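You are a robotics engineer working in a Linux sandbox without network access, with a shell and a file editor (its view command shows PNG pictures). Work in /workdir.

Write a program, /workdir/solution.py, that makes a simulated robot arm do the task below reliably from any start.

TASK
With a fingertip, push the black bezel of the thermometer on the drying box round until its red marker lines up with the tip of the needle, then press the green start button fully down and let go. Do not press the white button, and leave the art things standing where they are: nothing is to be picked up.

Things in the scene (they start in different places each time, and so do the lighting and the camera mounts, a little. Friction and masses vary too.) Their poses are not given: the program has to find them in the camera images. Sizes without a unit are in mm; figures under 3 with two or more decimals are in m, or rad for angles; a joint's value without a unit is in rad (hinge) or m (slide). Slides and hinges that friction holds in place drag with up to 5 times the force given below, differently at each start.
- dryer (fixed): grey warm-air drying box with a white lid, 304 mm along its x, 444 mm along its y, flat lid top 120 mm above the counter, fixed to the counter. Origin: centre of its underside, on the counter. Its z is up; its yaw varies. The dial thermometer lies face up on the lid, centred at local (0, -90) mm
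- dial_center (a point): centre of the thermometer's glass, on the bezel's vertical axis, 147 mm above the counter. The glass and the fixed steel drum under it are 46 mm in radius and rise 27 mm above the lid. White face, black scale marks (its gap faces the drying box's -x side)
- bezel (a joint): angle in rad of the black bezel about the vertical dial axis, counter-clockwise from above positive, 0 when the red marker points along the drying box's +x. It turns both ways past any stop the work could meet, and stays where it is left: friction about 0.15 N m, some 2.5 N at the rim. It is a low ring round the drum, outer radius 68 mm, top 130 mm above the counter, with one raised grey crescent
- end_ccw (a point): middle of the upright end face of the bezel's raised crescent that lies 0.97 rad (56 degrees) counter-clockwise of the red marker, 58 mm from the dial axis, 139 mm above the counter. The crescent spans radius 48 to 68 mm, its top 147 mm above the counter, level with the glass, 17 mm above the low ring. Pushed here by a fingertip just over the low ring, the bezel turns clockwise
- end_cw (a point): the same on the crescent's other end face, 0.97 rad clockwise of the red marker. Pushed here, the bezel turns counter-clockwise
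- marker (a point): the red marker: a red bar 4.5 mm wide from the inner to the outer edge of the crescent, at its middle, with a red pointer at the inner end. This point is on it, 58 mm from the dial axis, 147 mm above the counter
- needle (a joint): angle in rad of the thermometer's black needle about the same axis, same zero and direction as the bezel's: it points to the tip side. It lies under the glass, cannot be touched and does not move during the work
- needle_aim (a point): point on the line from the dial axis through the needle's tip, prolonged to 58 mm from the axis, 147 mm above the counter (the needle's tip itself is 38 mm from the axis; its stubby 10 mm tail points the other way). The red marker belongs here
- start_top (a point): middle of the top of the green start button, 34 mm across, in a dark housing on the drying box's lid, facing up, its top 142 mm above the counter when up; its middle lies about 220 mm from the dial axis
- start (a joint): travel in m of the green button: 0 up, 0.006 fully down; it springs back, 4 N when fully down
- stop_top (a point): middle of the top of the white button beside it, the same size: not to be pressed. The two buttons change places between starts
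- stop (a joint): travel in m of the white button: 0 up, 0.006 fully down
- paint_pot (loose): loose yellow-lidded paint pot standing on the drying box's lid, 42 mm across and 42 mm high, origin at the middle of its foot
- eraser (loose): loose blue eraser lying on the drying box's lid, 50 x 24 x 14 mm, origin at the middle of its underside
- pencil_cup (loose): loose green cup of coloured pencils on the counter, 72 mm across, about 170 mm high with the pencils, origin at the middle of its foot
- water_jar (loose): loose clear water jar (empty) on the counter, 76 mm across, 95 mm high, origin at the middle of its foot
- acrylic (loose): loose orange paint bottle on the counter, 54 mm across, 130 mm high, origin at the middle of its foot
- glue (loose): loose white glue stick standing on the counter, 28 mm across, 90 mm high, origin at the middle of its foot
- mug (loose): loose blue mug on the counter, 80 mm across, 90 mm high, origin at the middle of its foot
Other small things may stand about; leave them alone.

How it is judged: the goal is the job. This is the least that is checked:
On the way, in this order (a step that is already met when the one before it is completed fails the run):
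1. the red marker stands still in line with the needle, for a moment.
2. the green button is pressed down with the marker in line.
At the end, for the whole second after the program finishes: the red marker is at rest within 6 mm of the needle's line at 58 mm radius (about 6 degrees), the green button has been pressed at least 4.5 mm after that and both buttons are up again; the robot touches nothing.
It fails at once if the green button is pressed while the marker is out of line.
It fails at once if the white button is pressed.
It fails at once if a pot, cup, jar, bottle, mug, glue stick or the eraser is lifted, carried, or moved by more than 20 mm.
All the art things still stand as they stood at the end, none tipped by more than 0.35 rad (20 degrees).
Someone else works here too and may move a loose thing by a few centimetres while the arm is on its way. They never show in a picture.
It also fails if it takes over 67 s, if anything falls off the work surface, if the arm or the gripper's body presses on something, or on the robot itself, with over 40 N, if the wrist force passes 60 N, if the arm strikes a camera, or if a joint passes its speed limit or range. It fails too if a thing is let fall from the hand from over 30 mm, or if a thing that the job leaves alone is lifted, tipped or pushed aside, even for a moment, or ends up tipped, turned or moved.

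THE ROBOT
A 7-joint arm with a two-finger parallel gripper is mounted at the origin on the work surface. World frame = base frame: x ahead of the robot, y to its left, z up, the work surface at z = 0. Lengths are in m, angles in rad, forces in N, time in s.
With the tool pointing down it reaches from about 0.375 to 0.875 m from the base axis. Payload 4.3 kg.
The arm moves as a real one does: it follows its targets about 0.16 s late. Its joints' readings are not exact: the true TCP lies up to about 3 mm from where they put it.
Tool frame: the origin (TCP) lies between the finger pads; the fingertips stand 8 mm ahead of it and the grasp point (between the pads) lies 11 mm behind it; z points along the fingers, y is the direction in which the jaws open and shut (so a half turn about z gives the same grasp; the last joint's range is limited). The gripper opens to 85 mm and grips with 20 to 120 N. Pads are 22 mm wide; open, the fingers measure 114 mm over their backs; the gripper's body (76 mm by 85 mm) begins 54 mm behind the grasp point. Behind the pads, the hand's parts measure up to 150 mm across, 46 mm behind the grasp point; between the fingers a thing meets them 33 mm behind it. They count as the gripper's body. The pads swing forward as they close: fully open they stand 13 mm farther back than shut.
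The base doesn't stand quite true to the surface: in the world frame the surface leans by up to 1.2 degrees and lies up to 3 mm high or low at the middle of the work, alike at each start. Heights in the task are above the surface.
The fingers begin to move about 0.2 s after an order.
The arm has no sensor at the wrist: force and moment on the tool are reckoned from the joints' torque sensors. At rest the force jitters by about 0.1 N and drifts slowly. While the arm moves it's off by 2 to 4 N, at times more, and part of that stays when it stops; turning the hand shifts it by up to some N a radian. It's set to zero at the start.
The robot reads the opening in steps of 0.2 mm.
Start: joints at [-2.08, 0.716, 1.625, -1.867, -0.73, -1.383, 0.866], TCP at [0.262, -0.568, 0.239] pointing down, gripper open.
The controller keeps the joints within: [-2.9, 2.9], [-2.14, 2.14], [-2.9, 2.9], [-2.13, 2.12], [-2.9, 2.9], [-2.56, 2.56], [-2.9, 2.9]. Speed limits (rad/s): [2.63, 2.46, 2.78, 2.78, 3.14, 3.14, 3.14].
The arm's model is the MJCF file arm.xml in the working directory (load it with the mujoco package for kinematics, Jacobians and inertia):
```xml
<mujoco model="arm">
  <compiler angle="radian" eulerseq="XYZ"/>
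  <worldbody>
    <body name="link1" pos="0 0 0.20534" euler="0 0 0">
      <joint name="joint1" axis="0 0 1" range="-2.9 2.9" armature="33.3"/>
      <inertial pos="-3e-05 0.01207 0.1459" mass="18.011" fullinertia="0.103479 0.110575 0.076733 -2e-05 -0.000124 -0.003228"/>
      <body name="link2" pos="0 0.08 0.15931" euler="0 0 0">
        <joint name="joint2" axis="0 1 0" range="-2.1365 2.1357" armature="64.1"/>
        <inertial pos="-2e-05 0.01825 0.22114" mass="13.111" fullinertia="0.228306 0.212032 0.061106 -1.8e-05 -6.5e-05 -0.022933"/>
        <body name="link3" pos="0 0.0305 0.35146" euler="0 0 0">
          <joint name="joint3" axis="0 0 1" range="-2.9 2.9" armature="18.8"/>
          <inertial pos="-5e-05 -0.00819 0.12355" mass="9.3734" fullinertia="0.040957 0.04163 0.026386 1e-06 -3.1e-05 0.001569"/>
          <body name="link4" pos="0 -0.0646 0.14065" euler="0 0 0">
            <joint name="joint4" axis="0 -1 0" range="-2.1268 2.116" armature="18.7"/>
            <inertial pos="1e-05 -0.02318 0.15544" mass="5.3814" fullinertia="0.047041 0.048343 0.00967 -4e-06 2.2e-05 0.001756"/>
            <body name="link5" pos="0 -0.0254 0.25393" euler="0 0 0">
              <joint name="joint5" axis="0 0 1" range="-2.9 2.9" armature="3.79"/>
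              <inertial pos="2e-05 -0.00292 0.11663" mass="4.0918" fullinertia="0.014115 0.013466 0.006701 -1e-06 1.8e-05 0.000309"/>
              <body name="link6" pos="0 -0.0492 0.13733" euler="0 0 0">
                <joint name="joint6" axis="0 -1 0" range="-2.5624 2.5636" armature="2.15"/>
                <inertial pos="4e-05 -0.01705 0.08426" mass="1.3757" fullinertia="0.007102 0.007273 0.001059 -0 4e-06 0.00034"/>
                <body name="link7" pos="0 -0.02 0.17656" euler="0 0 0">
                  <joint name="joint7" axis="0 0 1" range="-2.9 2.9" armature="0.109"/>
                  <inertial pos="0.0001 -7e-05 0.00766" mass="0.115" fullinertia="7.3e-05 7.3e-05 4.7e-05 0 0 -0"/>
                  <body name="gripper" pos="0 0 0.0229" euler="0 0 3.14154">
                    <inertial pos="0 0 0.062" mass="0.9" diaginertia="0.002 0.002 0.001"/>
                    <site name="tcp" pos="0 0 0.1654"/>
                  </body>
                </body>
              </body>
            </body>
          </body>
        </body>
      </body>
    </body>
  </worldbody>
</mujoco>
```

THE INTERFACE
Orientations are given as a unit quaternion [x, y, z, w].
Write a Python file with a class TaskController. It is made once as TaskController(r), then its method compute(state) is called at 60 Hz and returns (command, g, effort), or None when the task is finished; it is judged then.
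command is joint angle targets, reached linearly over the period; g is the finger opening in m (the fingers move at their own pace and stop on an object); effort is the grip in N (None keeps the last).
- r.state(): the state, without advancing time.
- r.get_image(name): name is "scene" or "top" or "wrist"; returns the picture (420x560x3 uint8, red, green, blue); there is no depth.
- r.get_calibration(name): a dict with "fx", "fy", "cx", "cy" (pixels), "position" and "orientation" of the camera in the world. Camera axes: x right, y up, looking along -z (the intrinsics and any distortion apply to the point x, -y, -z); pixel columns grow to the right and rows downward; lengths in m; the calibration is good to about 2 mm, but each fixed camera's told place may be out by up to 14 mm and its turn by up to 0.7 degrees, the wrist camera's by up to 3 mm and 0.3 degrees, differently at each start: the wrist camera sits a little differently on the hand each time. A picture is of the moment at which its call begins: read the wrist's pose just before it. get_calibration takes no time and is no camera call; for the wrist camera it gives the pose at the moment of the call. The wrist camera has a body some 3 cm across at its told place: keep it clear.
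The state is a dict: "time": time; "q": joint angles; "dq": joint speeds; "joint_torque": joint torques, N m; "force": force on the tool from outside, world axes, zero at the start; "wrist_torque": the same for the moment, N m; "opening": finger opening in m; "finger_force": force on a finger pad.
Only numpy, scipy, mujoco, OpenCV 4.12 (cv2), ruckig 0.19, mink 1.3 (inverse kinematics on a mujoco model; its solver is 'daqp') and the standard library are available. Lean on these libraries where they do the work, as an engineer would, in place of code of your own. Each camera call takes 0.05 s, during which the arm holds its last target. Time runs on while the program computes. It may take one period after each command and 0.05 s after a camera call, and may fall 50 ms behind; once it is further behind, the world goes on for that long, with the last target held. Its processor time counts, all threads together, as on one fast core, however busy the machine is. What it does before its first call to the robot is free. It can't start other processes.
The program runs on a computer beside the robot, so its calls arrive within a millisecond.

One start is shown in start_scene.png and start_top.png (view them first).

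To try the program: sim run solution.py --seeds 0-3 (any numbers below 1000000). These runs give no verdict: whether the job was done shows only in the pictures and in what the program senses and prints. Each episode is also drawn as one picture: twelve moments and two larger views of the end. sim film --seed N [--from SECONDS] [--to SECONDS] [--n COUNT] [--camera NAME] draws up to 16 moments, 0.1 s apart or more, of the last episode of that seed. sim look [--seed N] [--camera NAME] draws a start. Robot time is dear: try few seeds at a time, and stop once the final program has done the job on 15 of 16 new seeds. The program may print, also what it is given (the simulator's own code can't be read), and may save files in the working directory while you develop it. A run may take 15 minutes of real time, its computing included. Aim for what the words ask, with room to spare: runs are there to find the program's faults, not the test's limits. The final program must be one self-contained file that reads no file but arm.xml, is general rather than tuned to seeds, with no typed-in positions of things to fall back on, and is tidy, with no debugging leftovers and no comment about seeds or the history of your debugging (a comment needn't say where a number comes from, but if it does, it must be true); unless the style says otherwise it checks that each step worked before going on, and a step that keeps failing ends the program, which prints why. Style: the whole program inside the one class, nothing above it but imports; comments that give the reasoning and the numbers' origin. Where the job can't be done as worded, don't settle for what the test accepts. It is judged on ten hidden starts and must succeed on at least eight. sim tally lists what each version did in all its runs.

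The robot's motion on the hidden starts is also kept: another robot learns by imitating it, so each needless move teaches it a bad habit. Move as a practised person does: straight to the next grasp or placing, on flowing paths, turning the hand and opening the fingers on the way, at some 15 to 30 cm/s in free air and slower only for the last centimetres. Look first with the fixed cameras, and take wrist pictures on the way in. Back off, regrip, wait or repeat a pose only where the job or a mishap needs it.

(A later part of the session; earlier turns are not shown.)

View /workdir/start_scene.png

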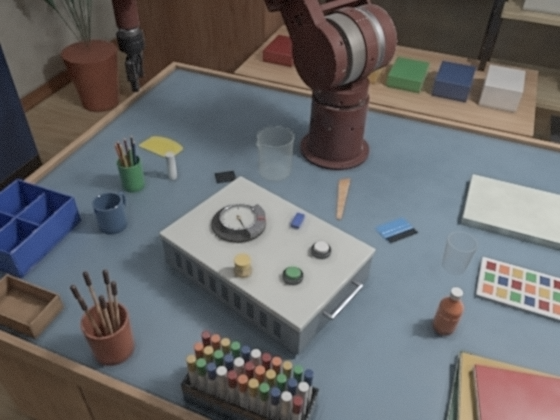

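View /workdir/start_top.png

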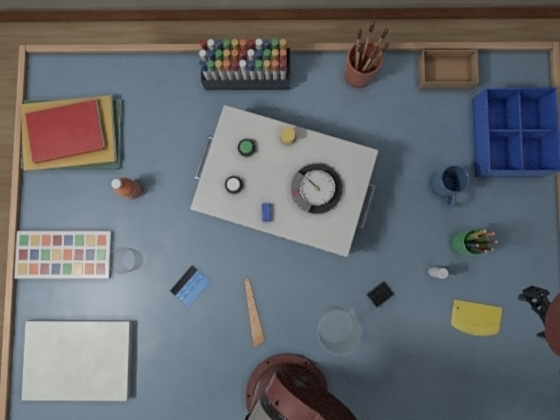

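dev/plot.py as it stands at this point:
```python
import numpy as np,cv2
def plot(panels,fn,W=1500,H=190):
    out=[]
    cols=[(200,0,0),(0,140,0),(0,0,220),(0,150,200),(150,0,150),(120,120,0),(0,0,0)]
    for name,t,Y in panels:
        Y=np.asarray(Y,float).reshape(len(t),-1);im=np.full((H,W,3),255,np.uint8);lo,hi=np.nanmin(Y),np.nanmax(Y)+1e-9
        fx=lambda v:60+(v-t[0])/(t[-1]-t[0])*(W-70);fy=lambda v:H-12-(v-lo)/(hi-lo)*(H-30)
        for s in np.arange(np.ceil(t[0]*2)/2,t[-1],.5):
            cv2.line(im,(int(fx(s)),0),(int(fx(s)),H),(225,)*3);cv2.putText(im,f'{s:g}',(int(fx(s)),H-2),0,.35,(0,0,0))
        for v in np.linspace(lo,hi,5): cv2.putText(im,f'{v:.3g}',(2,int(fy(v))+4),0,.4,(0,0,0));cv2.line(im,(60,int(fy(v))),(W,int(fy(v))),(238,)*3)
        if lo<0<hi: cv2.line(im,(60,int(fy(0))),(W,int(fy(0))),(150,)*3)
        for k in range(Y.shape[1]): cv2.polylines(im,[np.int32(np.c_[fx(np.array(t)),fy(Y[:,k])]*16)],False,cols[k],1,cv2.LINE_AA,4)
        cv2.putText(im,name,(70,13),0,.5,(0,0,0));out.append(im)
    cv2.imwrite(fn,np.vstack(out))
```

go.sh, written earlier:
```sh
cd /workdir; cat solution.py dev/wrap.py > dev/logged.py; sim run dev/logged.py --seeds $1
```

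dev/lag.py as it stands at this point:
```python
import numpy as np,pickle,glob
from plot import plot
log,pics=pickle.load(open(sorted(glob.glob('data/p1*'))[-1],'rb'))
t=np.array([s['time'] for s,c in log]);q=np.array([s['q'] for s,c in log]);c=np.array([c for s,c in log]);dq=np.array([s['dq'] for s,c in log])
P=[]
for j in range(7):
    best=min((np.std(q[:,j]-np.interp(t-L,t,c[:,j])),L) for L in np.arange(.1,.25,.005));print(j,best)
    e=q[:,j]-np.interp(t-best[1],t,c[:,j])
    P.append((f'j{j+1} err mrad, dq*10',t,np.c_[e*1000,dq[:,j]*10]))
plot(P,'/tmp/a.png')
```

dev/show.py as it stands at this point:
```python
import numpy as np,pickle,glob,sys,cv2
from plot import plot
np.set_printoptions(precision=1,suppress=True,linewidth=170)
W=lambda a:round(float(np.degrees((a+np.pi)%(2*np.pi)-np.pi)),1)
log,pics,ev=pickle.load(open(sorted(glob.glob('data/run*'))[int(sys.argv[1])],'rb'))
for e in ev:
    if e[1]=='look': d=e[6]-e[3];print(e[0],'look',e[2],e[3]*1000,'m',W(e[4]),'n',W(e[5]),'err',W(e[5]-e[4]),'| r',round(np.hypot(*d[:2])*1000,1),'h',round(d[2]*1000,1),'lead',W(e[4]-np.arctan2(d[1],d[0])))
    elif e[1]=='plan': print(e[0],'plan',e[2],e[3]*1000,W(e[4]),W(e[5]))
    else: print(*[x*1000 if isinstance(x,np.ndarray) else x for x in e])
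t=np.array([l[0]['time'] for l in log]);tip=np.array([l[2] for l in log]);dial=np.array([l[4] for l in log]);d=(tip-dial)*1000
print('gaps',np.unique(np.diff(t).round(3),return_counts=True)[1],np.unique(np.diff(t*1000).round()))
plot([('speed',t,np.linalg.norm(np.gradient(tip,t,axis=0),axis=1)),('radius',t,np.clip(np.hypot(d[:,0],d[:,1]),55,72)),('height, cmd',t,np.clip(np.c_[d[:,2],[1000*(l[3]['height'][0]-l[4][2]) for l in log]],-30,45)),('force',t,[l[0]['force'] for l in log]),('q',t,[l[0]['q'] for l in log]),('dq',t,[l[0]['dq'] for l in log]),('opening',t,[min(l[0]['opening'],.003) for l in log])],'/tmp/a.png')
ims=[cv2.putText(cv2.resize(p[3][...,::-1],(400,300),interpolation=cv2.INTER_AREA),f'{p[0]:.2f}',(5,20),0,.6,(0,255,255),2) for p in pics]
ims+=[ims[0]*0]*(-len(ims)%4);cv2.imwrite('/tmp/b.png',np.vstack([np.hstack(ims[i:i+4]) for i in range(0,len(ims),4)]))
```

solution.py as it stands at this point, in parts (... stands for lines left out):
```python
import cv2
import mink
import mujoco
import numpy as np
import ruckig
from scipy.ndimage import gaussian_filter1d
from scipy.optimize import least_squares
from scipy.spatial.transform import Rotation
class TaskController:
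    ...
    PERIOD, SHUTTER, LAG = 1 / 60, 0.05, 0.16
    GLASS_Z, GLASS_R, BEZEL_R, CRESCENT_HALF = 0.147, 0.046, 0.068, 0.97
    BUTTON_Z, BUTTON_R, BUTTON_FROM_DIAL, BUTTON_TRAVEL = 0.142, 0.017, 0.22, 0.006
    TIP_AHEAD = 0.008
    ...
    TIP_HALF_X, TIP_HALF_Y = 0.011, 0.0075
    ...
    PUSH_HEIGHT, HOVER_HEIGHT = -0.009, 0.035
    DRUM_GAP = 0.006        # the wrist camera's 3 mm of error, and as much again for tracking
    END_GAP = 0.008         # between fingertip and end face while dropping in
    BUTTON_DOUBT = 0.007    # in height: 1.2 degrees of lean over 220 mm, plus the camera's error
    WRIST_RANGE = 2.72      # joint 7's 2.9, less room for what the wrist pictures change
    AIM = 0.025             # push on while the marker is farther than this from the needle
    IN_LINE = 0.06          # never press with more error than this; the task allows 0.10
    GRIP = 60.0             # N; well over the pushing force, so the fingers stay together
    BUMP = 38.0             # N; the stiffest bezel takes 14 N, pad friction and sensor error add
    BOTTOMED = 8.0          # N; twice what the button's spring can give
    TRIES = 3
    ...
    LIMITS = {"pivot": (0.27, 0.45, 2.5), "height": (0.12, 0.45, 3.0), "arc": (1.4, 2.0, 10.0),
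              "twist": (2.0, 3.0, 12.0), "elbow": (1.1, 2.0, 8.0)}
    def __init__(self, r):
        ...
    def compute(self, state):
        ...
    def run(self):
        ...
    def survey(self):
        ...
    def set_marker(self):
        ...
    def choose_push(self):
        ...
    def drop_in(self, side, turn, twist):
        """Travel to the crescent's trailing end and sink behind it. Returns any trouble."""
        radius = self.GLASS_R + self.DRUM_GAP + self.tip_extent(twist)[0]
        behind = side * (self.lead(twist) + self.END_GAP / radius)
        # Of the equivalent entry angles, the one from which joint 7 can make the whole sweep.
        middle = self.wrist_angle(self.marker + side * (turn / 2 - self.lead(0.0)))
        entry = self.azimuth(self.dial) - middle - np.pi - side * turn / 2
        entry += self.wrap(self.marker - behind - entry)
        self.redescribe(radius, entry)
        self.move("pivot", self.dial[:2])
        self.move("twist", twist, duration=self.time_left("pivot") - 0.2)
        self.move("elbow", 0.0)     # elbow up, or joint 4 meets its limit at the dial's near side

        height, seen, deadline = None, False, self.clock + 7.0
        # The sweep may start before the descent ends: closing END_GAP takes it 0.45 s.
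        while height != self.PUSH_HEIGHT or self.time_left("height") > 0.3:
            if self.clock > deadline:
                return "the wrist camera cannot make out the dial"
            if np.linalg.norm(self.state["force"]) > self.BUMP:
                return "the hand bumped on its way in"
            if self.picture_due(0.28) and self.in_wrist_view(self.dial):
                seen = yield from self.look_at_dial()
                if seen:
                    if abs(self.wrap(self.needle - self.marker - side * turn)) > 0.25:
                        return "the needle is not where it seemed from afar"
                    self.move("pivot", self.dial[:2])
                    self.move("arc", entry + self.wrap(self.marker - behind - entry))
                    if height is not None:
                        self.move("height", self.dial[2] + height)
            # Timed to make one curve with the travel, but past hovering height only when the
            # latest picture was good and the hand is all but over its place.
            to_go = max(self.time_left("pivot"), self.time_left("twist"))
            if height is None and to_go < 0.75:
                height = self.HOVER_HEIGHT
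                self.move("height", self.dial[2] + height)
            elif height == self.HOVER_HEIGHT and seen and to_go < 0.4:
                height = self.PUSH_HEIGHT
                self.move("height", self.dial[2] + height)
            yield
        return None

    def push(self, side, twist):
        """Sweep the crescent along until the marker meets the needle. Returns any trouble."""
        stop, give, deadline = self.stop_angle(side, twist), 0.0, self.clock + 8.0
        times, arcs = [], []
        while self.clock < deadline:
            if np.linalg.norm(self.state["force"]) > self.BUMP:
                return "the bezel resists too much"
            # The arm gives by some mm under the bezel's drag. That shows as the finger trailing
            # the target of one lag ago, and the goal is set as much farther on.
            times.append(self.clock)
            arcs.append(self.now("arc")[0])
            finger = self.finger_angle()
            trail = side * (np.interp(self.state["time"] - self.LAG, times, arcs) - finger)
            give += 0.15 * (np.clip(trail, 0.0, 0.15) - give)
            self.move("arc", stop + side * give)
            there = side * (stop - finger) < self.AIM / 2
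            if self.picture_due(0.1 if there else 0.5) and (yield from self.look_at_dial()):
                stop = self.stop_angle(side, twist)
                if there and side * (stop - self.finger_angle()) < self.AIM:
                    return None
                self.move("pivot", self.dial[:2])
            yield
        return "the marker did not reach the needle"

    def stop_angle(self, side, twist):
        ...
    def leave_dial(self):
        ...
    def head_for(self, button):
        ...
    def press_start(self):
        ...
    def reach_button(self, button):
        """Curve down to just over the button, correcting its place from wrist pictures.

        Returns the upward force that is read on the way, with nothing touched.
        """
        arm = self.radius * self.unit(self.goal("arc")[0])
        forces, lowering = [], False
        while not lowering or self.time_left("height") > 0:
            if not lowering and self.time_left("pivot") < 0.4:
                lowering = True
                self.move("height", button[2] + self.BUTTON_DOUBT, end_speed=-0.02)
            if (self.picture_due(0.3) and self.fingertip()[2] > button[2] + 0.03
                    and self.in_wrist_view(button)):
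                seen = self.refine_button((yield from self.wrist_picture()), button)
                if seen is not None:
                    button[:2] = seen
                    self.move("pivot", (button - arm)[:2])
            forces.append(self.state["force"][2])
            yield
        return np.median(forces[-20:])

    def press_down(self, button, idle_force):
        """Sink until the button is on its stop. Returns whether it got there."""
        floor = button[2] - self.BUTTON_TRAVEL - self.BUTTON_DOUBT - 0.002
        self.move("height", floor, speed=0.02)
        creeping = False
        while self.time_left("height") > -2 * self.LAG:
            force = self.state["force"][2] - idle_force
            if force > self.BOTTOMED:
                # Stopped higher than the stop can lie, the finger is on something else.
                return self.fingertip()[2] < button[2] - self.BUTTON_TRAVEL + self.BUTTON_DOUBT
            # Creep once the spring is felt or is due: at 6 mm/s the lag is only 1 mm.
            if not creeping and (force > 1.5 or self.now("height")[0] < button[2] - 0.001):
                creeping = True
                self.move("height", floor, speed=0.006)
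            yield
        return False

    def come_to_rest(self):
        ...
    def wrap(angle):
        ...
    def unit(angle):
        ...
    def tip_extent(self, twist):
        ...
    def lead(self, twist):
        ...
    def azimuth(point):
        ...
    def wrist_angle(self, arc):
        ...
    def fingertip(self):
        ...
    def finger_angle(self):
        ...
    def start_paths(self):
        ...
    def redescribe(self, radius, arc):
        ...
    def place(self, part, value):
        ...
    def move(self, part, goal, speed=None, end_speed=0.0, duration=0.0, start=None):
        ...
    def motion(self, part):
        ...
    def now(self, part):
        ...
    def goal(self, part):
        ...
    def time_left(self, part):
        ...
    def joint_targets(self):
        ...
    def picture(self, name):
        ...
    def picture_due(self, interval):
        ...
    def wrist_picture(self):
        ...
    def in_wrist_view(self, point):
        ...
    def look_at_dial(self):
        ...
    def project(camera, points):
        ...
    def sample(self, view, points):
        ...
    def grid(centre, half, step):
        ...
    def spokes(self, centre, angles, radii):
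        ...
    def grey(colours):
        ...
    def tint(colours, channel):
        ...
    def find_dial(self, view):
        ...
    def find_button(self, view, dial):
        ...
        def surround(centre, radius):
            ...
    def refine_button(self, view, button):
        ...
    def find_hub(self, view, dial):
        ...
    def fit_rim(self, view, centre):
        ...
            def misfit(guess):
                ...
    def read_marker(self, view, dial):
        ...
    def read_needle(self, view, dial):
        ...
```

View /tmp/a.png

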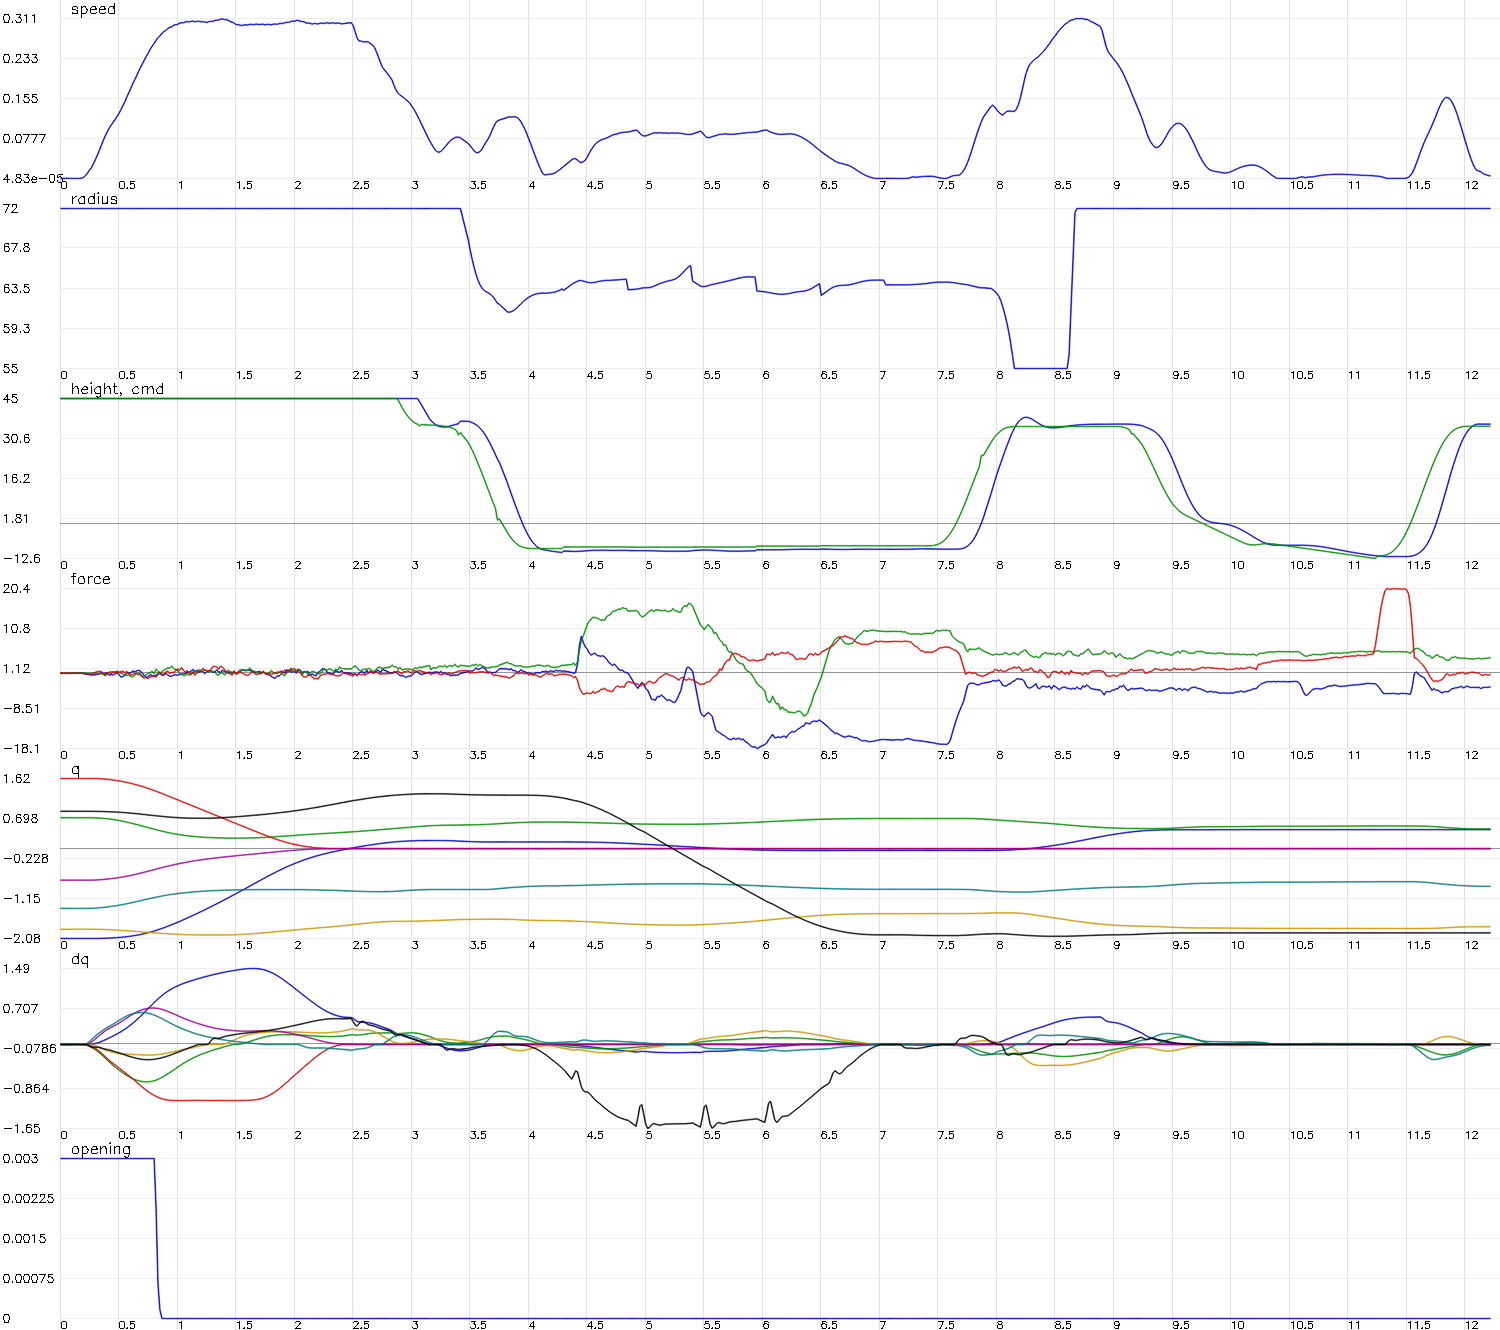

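```bash
cd /workdir; python - <<'E'
s=open('solution.py').read()
a=s.index('        self.redescribe(radius, entry)');b=s.index('    def push(self')
s=s[:a]+'''        self.redescribe(radius, entry)
        # Aim short by what a fixed camera can be out: the wrist camera's correction comes too
        # late to brake for, but it can always lengthen the way.
        way = self.dial[:2] - self.now("pivot")
        self.move("pivot", self.dial[:2] - way * 0.025 / max(np.linalg.norm(way), 0.025))
        self.move("twist", twist, duration=self.time_left("pivot") - 0.1)
        self.move("elbow", 0.0)     # elbow up, or joint 4 meets its limit at the dial's near side

        height, sure, deadline = None, False, self.clock + 7.0
        # The sweep may start before the descent ends: closing END_GAP takes it 0.45 s.
        while height != self.PUSH_HEIGHT or self.time_left("height") > 0.42:
            if self.clock > deadline:
                return "the wrist camera cannot make out the dial"
            if np.linalg.norm(self.state["force"]) > self.BUMP:
                return "the hand bumped on its way in"
            if self.picture_due(0.25) and self.in_wrist_view(self.dial):
                before = self.dial
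                if (yield from self.look_at_dial()):
                    if abs(self.wrap(self.needle - self.marker - side * turn)) > 0.25:
                        return "the needle is not where it seemed from afar"
                    sure = np.linalg.norm(self.dial - before) < self.DRUM_GAP
                    self.move("pivot", self.dial[:2])
                    self.move("arc", entry + self.wrap(self.marker - behind - entry))
                    if height is not None:
                        self.move("height", self.dial[2] + height)
            if self.time_left("pivot") < 0.3 and any(self.goal("pivot") != self.dial[:2]):
                self.move("pivot", self.dial[:2])       # no good picture yet: go the whole way
            # Timed to make one curve with the travel, but past hovering height only when two
            # sightings agree and the hand is all but over its place.
            to_go = max(self.time_left("pivot"), self.time_left("twist"))
            if height is None and to_go < 0.8:
                height = self.HOVER_HEIGHT
                self.move("height", self.dial[2] + height)
            elif height == self.HOVER_HEIGHT and sure and to_go < 0.5:
                height = self.PUSH_HEIGHT
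                self.move("height", self.dial[2] + height)
            yield
        return None

'''+s[b:]
s=s.replace("< self.AIM / 2","< self.AIM")
s=s.replace('if not lowering and self.time_left("pivot") < 0.4:','if not lowering and self.time_left("pivot") < 0.6:')
s=s.replace('''                self.move("height", floor, speed=0.006)
''','''                self.move("height", floor, speed=0.006, start=(self.now("height"), [-0.006], [0]))
''')
open('solution.py','w').write(s)
E
cat > dev/summ.py <<'E'
import numpy as np,pickle,glob,sys,cv2
from plot import plot
np.set_printoptions(precision=1,suppress=True,linewidth=190)
W=lambda a:round(float(np.degrees((a+np.pi)%(2*np.pi)-np.pi)),1)
P=[];ends=[]
for f in sorted(glob.glob('data/run*'))[-int(sys.argv[1]):]:
    log,pics,ev=pickle.load(open(f,'rb'))
    t=np.array([l[0]['time'] for l in log]);tip=np.array([l[2] for l in log]);dial=np.array([l[4] for l in log]);d=(tip-dial)*1000;F=np.array([l[0]['force'] for l in log]);q=np.array([l[0]['q'] for l in log])
    L=[e for e in ev if e[1]=='look'];pl=[e for e in ev if e[1]=='plan'];B=[e for e in ev if e[1]=='button'];pr=[e for e in ev if e[1]=='pressed'];tp=[e[0] for e in ev if e[1]=='press']
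    low=(d[:,2]<1)&(t<L[-1][0]);r=np.hypot(d[low,0],d[low,1])
    print(f"T {t[-1]:.1f} plans {len(pl)} side {pl[0][2][0]} turn {np.degrees(pl[0][2][1]):.0f} tw {np.degrees(pl[0][2][2]):.0f} toperr {(pl[0][3]-L[-1][3])[:2]*1000} looks {''.join('+' if e[2] else '-' for e in L)} err {W(L[-1][5]-L[-1][4])} r {r.min():.1f}-{r.max():.1f} hmin {d[low,2].min():.1f} z {L[-1][3][2]*1000:.1f} F {np.linalg.norm(F[low],axis=1).max():.0f} q4 {q[:,3].min():.2f} q7 {abs(q[:,6]).max():.2f} maxgap {np.diff(t).max():.3f}")
    if pr: print('      btn',''.join('-' if e[3] is None else '+' for e in B),'prior err',(pr[0][3][:2]-B[0][2][:2])*1000 if B else None,'bottom rel dial',round((pr[0][3][2]-L[-1][3][2])*1000,1),[e[2] for e in pr],'press t',round(pr[0][0]-tp[0],2),'Fz',F[t>tp[0],2].max().round(0))
    P.append(('speed, height/0.4',t,np.c_[np.linalg.norm(np.gradient(tip,t,axis=0),axis=1),(tip[:,2]-.13)*2.5]))
    p=[p for p in pics if p[0]<=L[-1][0]+.01][-1];ends.append(cv2.resize(p[3][...,::-1],(400,300),interpolation=cv2.INTER_AREA))
plot(P,'/tmp/a.png')
ends+=[ends[0]*0]*(-len(ends)%4);cv2.imwrite('/tmp/b.png',np.vstack([np.hstack(ends[i:i+4]) for i in range(0,len(ends),4)]))
E
bash dev/go.sh 5-8;python dev/summ.py 4
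```

View /tmp/a.png

View /tmp/b.png

```text
seed 5: ran (10.45 s)
  peaks (forces smoothed over 0.04 s; joint_speed as a share of its limit): {'wrist_N': 24.16, 'joint_speed': 0.56}
seed 6: ran (13.45 s)
  peaks (forces smoothed over 0.04 s; joint_speed as a share of its limit): {'wrist_N': 37.98, 'joint_speed': 0.61}
  printed:
    Bezel: the bezel resists too much
seed 7: ran (10.88 s)
  peaks (forces smoothed over 0.04 s; joint_speed as a share of its limit): {'wrist_N': 24.82, 'joint_speed': 0.57}
seed 8: ran (15.5 s)
  peaks (forces smoothed over 0.04 s; joint_speed as a share of its limit): {'wrist_N': 40.98, 'joint_speed': 0.56}
  printed:
    Bezel: the bezel resists too much
    Bezel: the needle is not where it seemed from afar
seed 5 drawn, picture: /workdir/pics/film_22_5.png
seed 6 drawn, picture: /workdir/pics/film_22_6.png
seed 7 drawn, picture: /workdir/pics/film_22_7.png
seed 8 drawn, picture: /workdir/pics/film_22_8.png
4 run
T 9.1 plans 1 side 1 turn 83 tw -0 toperr [-8.  -0.9] looks -++++++++ err -2.3 r 62.6-65.3 hmin -10.1 z 144.7 F 17 q4 -1.97 q7 1.56 maxgap 0.067
      btn ++ prior err [-4.9  3.4] bottom rel dial -9.8 [np.True_] press t 1.16 Fz 24.0
T 9.6 plans 1 side 1 turn 107 tw -0 toperr [-5.7 -2.4] looks +++++++++ err -0.9 r 59.3-64.8 hmin -9.0 z 147.3 F 27 q4 -2.02 q7 1.53 maxgap 0.067
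      btn ++ prior err [0.1 0.3] bottom rel dial -10.1 [np.True_] press t 1.22 Fz 19.0
T 12.1 plans 2 side -1 turn 132 tw -0 toperr [-4.2  0. ] looks ++++++++++++++ err 0.4 r 62.2-66.1 hmin -11.0 z 148.5 F 40 q4 -1.93 q7 1.66 maxgap 0.067
      btn  prior err None bottom rel dial -11.9 [np.True_] press t 1.52 Fz 20.0
T 14.2 plans 3 side -1 turn 119 tw -0 toperr [-1.5 -5.9] looks +++++++++++++++ err 0.5 r 63.2-65.9 hmin -11.2 z 148.3 F 41 q4 -1.96 q7 1.32 maxgap 0.067
      btn  prior err None bottom rel dial -11.3 [np.True_] press t 1.4 Fz 17.0
```

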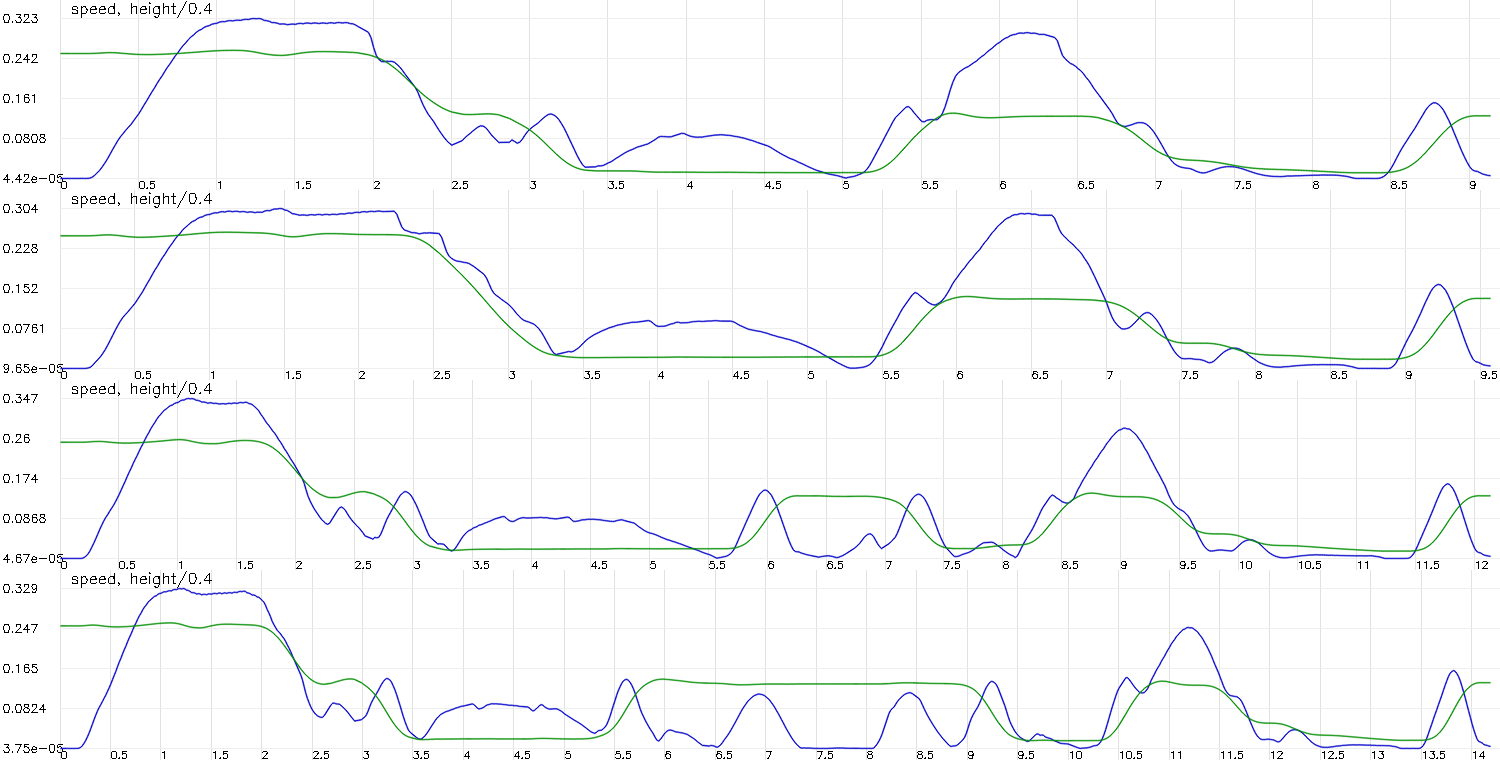

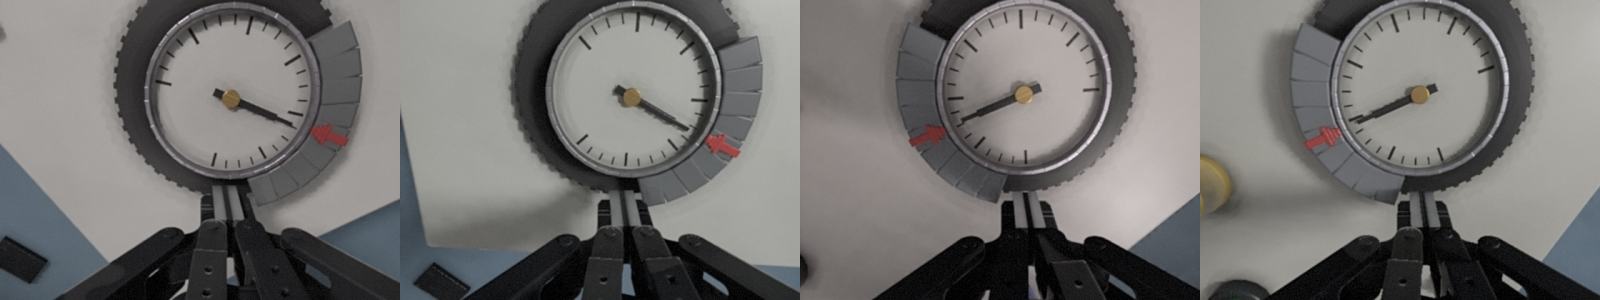

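```bash
cd /workdir; cat > dev/frc.py <<'E'
import numpy as np,pickle,glob,sys,cv2
from plot import plot
P=[]
for k in sys.argv[1:]:
    log,pics,ev=pickle.load(open(sorted(glob.glob('data/run*'))[int(k)],'rb'))
    t=np.array([l[0]['time'] for l in log]);tip=np.array([l[2] for l in log]);dial=np.array([l[4] for l in log]);d=(tip-dial);F=np.array([l[0]['force'] for l in log])
    arc=np.array([l[3]['arc'][0] for l in log]);piv=np.array([l[3]['pivot'] for l in log]);h=np.array([l[3]['height'][0] for l in log])
    cmd=np.c_[piv+.063*np.c_[np.cos(arc),np.sin(arc)],h];cmd=np.stack([np.interp(t-.16,t+1/60,c) for c in cmd.T],1)
    u=d[:,:2]/np.linalg.norm(d[:,:2],axis=1)[:,None];v=np.c_[-u[:,1],u[:,0]]
    rt=lambda X:np.c_[(X[:,:2]*u).sum(1),(X[:,:2]*v).sum(1),X[:,2]]
    t0=[e[0] for e in ev if e[1]=='push'][0];m=(t>t0+.2)&(t<t0+3.3)
    P+=[(k+' force rad(blue) tan(green) z(red)',t[m],rt(F)[m]),('tip-cmd mm',t[m],np.clip(rt(tip-cmd)[m]*1000,-8,8))]
plot(P,'/tmp/a.png')
E
python dev/show.py -2; python dev/show.py -1;python dev/frc.py -4 -3 -2 -1
```

View /tmp/a.png

View /tmp/b.png

```text
0.0 plan (-1, np.float64(2.3114634174637043), np.float64(-0.0)) [570.9 -99.2 147. ] -168.0 59.6
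1.98 look True [575.2 -97.6 151.4] m -168.4 n 59.6 err -132.1 | r 111.9 h 56.3 lead -55.5
2.28 look True [575.9 -97.3 148.9] m -168.8 n 59.0 err -132.1 | r 84.7 h 34.0 lead -59.3
2.58 look True [576.1 -97.  148.8] m -168.8 n 59.1 err -132.1 | r 66.1 h 39.1 lead -71.4
2.75 push
3.13 look True [576.1 -96.9 148.1] m -168.7 n 59.2 err -132.1 | r 63.4 h -7.2 lead -68.2
3.68 look True [576.4 -97.5 148.3] m 174.1 n 59.3 err -114.8 | r 63.0 h -10.2 lead -62.2
4.23 look True [576.5 -98.6 148.3] m 130.1 n 59.9 err -70.2 | r 63.1 h -10.1 lead -61.8
4.78 look True [575.6 -99.2 148.4] m 88.2 n 59.5 err -28.7 | r 63.9 h -9.8 lead -61.4
5.33 look True [575.  -99.2 148.3] m 62.1 n 59.6 err -2.6 | r 63.6 h -9.8 lead -61.4
6.35 plan (-1, np.float64(0.04470743834882129), np.float64(0.0)) [575.  -99.2 148.3] 62.1 59.6
6.37 look True [575.3 -99.2 149.3] m 59.2 n 59.5 err 0.3 | r 62.5 h 35.0 lead -62.5
6.67 look True [575.3 -99.2 149.3] m 59.1 n 59.5 err 0.4 | r 62.7 h 34.6 lead -63.0
6.97 look True [575.4 -99.3 149.3] m 59.1 n 59.5 err 0.4 | r 63.4 h 33.5 lead -71.5
7.1 push
7.52 look True [575.2 -99.2 148.4] m 59.3 n 59.5 err 0.1 | r 63.5 h -9.2 lead -71.9
7.83 look True [575.1 -99.2 148.3] m 59.3 n 59.3 err 0.0 | r 63.8 h -8.9 lead -68.4
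8.33 look True [575.2 -99.2 148.5] m 59.2 n 59.6 err 0.4 | r 65.1 h 3.2 lead -67.3
9.65 press
11.17 pressed True [643.3 122.5 136.6]
gaps [668  15] [17. 67.]
0.0 plan (-1, np.float64(2.0687115608154336), np.float64(-0.0)) [590.2 -18.2 147. ] 179.2 60.7
2.32 look True [589.6 -12.3 151. ] m 179.0 n 60.7 err -118.3 | r 112.0 h 52.2 lead -66.6
2.62 look True [590.1 -12.1 149.3] m 178.6 n 59.5 err -119.1 | r 88.9 h 33.6 lead -69.0
2.92 look True [590.4 -11.7 148.6] m 178.4 n 59.8 err -118.7 | r 66.2 h 38.3 lead -72.2
3.03 push
3.47 look True [590.2 -11.8 147.4] m 178.3 n 59.7 err -118.6 | r 64.1 h -8.3 lead -67.2
4.02 look True [590.6 -11.6 147.7] m 152.5 n 59.5 err -93.0 | r 64.8 h -9.8 lead -66.0
4.57 look True [591.2 -11.8 147.5] m 109.2 n 59.5 err -49.7 | r 64.9 h -9.7 lead -65.7
6.35 plan (-1, np.float64(0.8666410057979796), np.float64(0.0)) [591.2 -11.8 147.5] 109.2 59.5
6.37 look True [591.7 -12.3 148.5] m 63.9 n 59.8 err -4.1 | r 63.7 h 35.4 lead -70.2
7.83 plan (-1, np.float64(0.07119350127584667), np.float64(0.0)) [591.7 -12.3 148.5] 63.9 59.8
7.85 look True [591.4 -11.8 148.5] m 63.9 n 59.7 err -4.2 | r 63.2 h 34.6 lead -117.4
8.15 look True [591.4 -11.8 148.3] m 63.8 n 59.7 err -4.1 | r 63.1 h 34.8 lead -116.5
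8.45 look True [591.6 -11.4 148.4] m 63.8 n 59.5 err -4.3 | r 58.5 h 35.7 lead -92.1
8.75 look True [591.7 -11.9 148.4] m 63.7 n 58.8 err -5.0 | r 63.1 h 35.1 lead -72.5
9.03 push
9.3 look True [591.5 -12.2 147.4] m 63.9 n 59.6 err -4.3 | r 62.6 h 4.2 lead -70.6
9.85 look True [591.6 -12.4 147.6] m 61.5 n 59.7 err -1.7 | r 65.0 h -11.0 lead -67.4
10.0 look True [591.6 -12.4 147.6] m 60.0 n 59.7 err -0.3 | r 65.0 h -11.2 lead -67.5
10.5 look True [591.8 -12.3 148.3] m 59.6 n 60.1 err 0.5 | r 65.5 h 1.0 lead -68.5
11.82 press
13.22 pressed True [603.  209.1 136.9]
gaps [787  16] [17. 67.]
```

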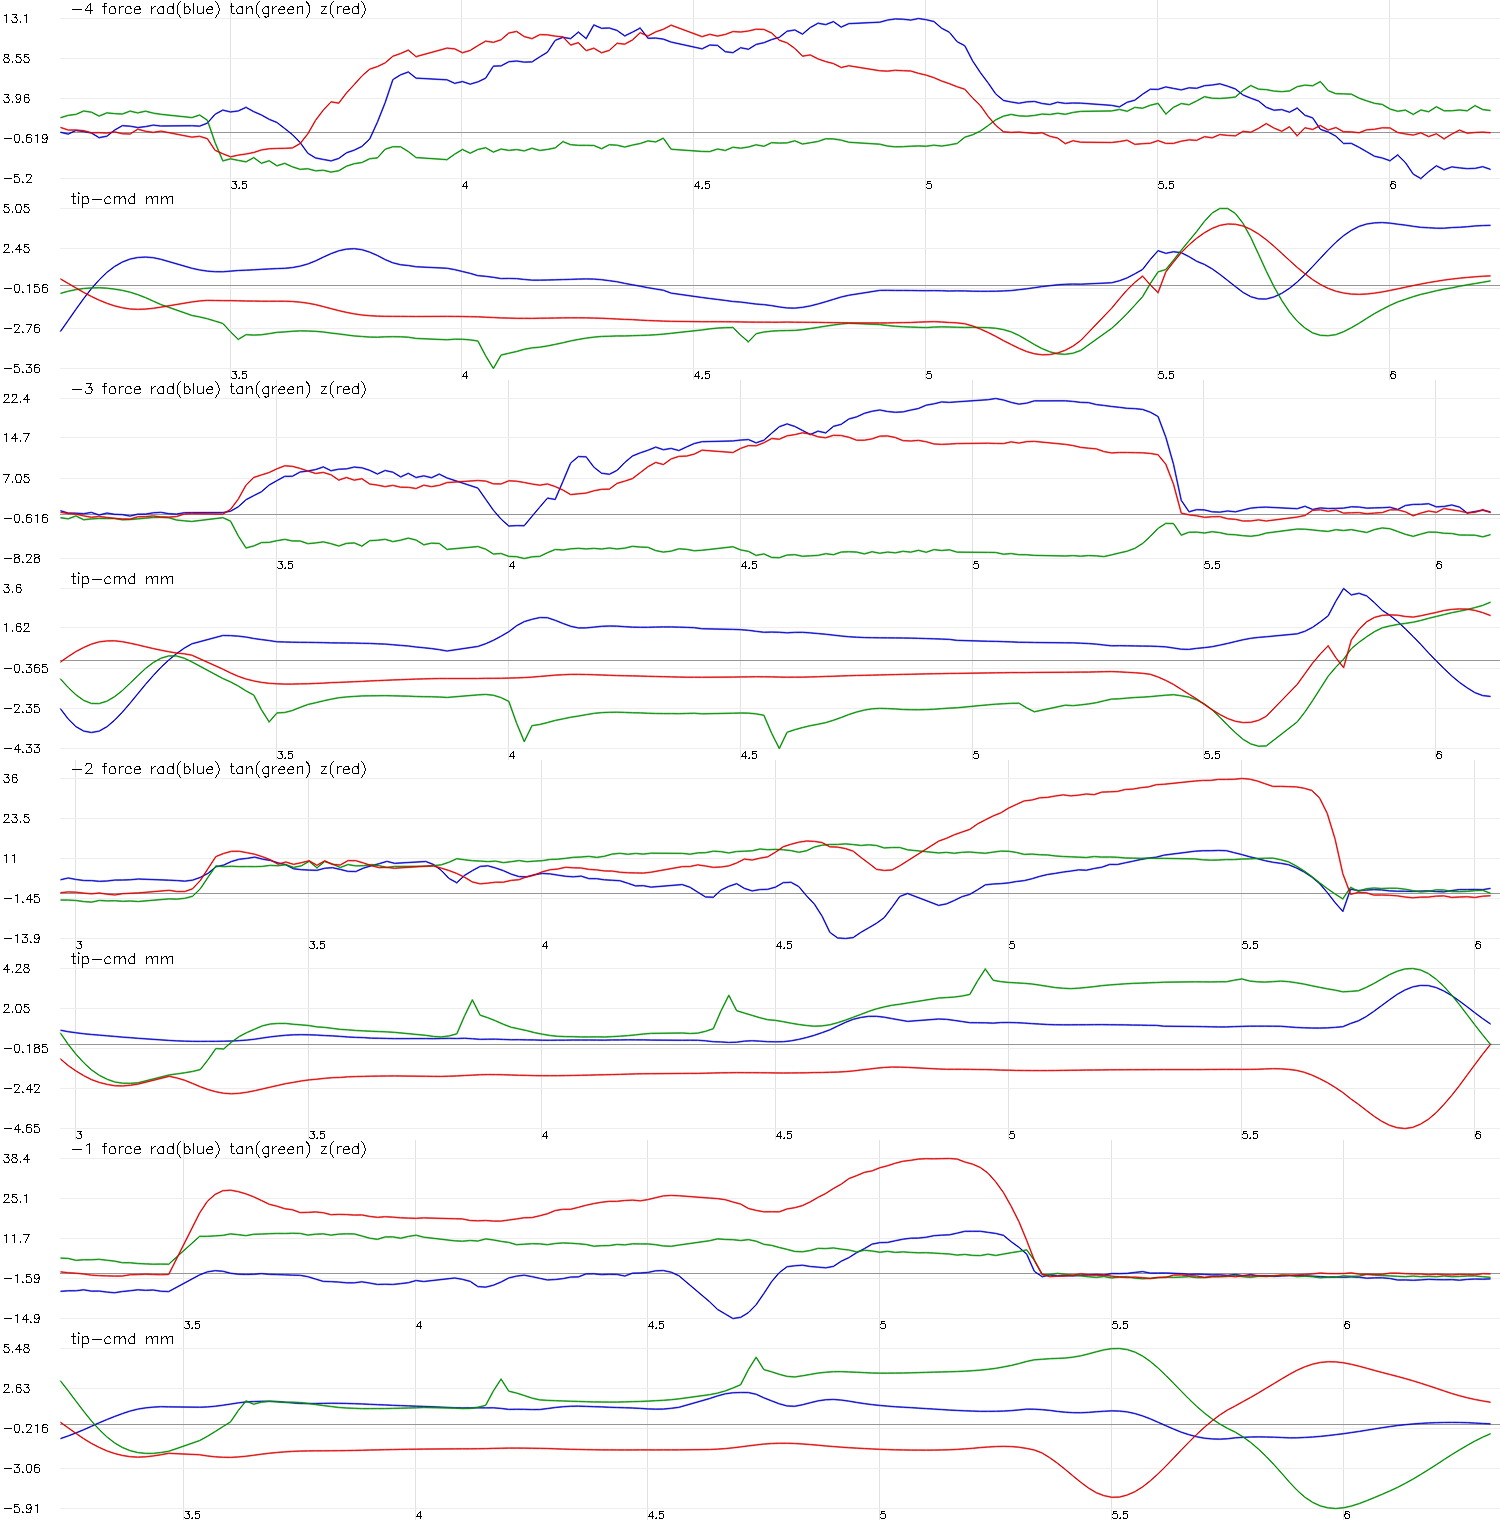

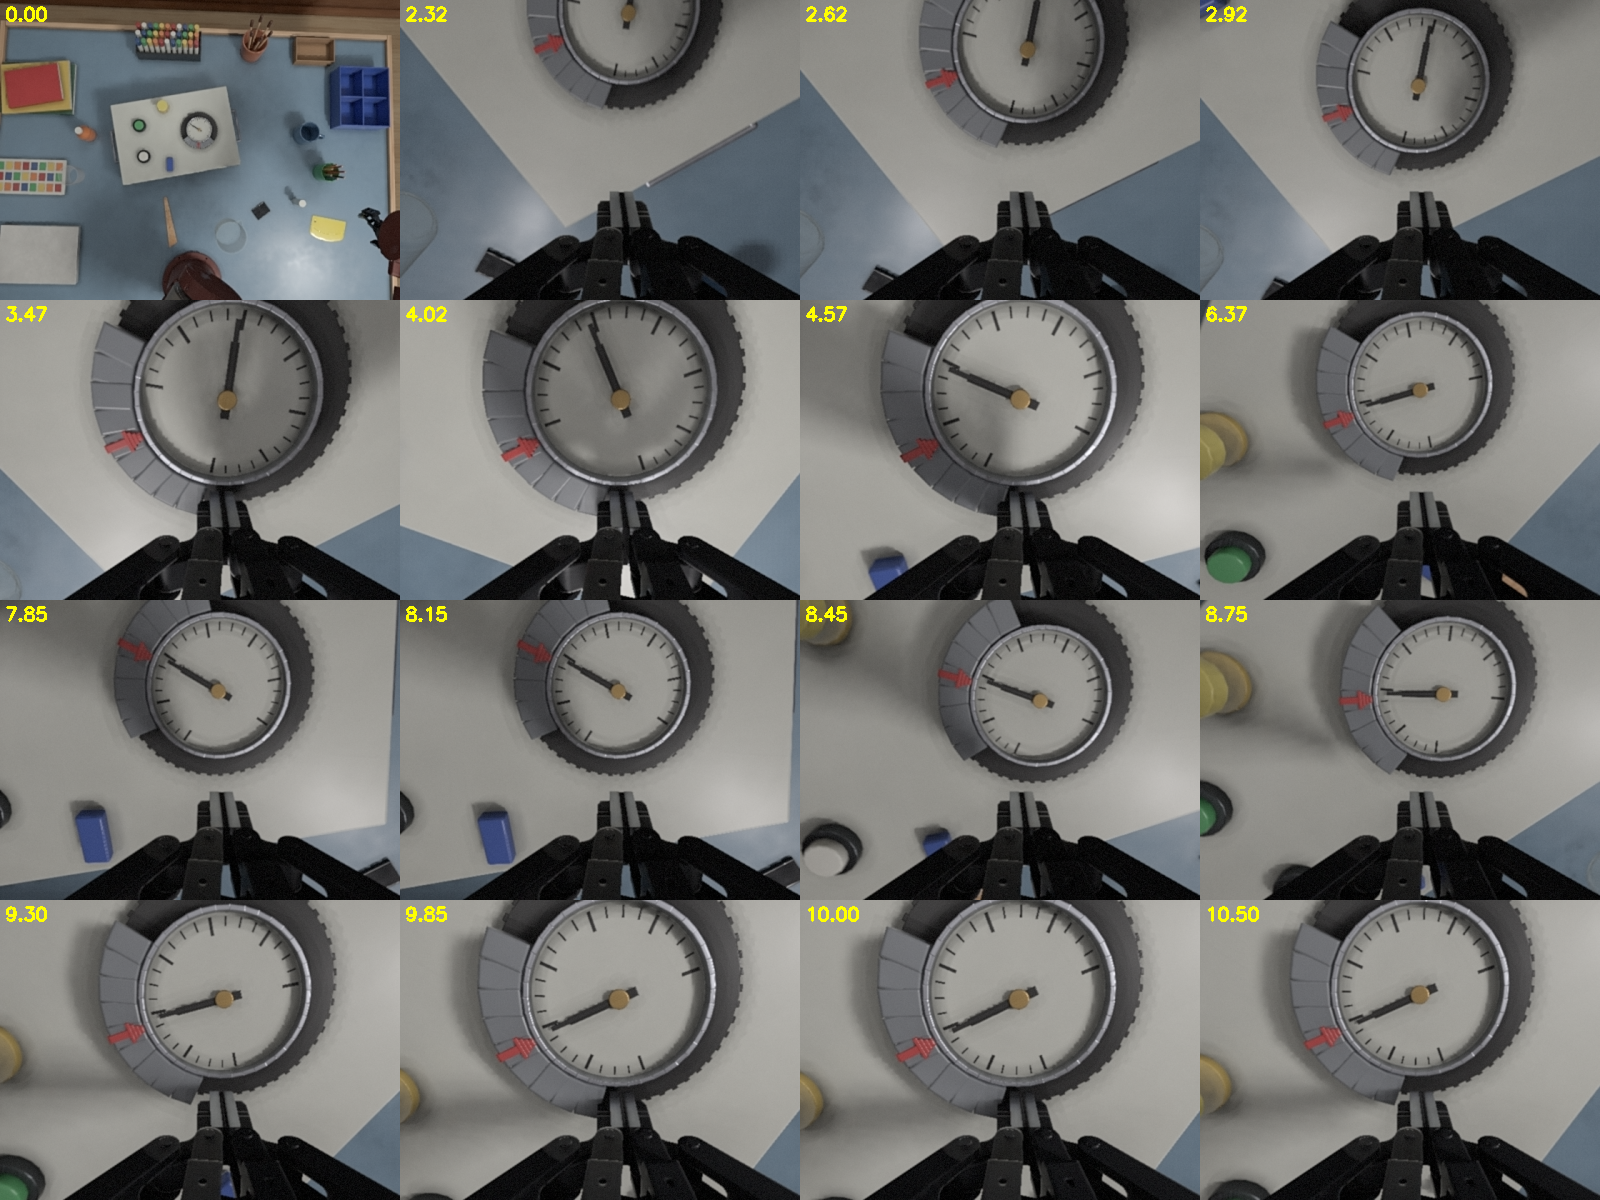

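```bash
cd /workdir; python - <<'E'
import numpy as np,pickle,glob,cv2
st=np.mean([pickle.load(open(f,'rb'))['wrist'][1].astype(float) for f in sorted(glob.glob('data/start*'))[:1]],0)
log,pics=pickle.load(open(sorted(glob.glob('data/p1*'))[-1],'rb'))
cl=np.mean([p[2].astype(float) for p in pics[5:]],0)
g=lambda im:(255*(im/255)**.5).astype(np.uint8)[...,::-1]
a=cv2.resize(g(cl[255:395,235:405]),None,fx=6,fy=6,interpolation=cv2.INTER_CUBIC)
b=cv2.resize(g(st[275:415,95:215]),None,fx=6,fy=6,interpolation=cv2.INTER_CUBIC)
cv2.imwrite('/tmp/b.png',np.hstack([a,b]))
E
cat >> dev/frc.py <<'E'
for e in ev: 
    if e[1]=='push': t0=e[0]
for i in np.where((t>t0+.3)&(t<t0+1.5))[0][::3]: print(round(t[i],2),rt(F)[i].round(1),(d[i,2]*1000).round(1),np.degrees(np.arctan2(d[i,1],d[i,0])).round(1))
E
python dev/frc.py -1
```

View /tmp/b.png

```text
9.37 [-0.3 -1.2  0. ] -2.8 135.4
9.42 [ 0.2 -1.3 -0.4] -6.4 135.1
9.47 [ 0.4 -1.1 -0.3] -8.5 134.7
9.52 [ 1.  -1.  -0.3] -9.8 134.4
9.57 [ 1.  -1.3 -0.7] -10.5 134.2
9.62 [ 0.7 -1.2 -0.6] -10.8 133.8
9.67 [ 0.8 -0.9 -0.4] -10.8 132.8
9.72 [ 2.9  4.7 -2.2] -10.6 131.6
9.77 [ 6.1  8.  -4. ] -10.6 130.4
9.82 [ 7.6  8.  -2.2] -10.7 129.5
9.92 [8.  7.6 0.8] -11.2 128.2
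9.97 [7.9 7.8 1.2] -11.2 127.8
10.07 [9.3 7.9 0.7] -11.1 127.1
10.12 [9.8 7.9 0.4] -11.1 127.1
10.17 [9.5 7.5 0.5] -11.1 127.1
10.22 [8.4 6.4 0.5] -11.1 127.2
10.27 [6.1 3.8 0.7] -11.1 127.3
10.32 [ 2.7  1.5 -1.3] -10.8 127.6
10.37 [ 0.4 -0.4 -0.9] -9.6 127.8
10.42 [ 0.4 -0.8 -1.3] -6.8 128.0
10.47 [ 0.3 -0.9 -1.2] -2.2 128.1
```

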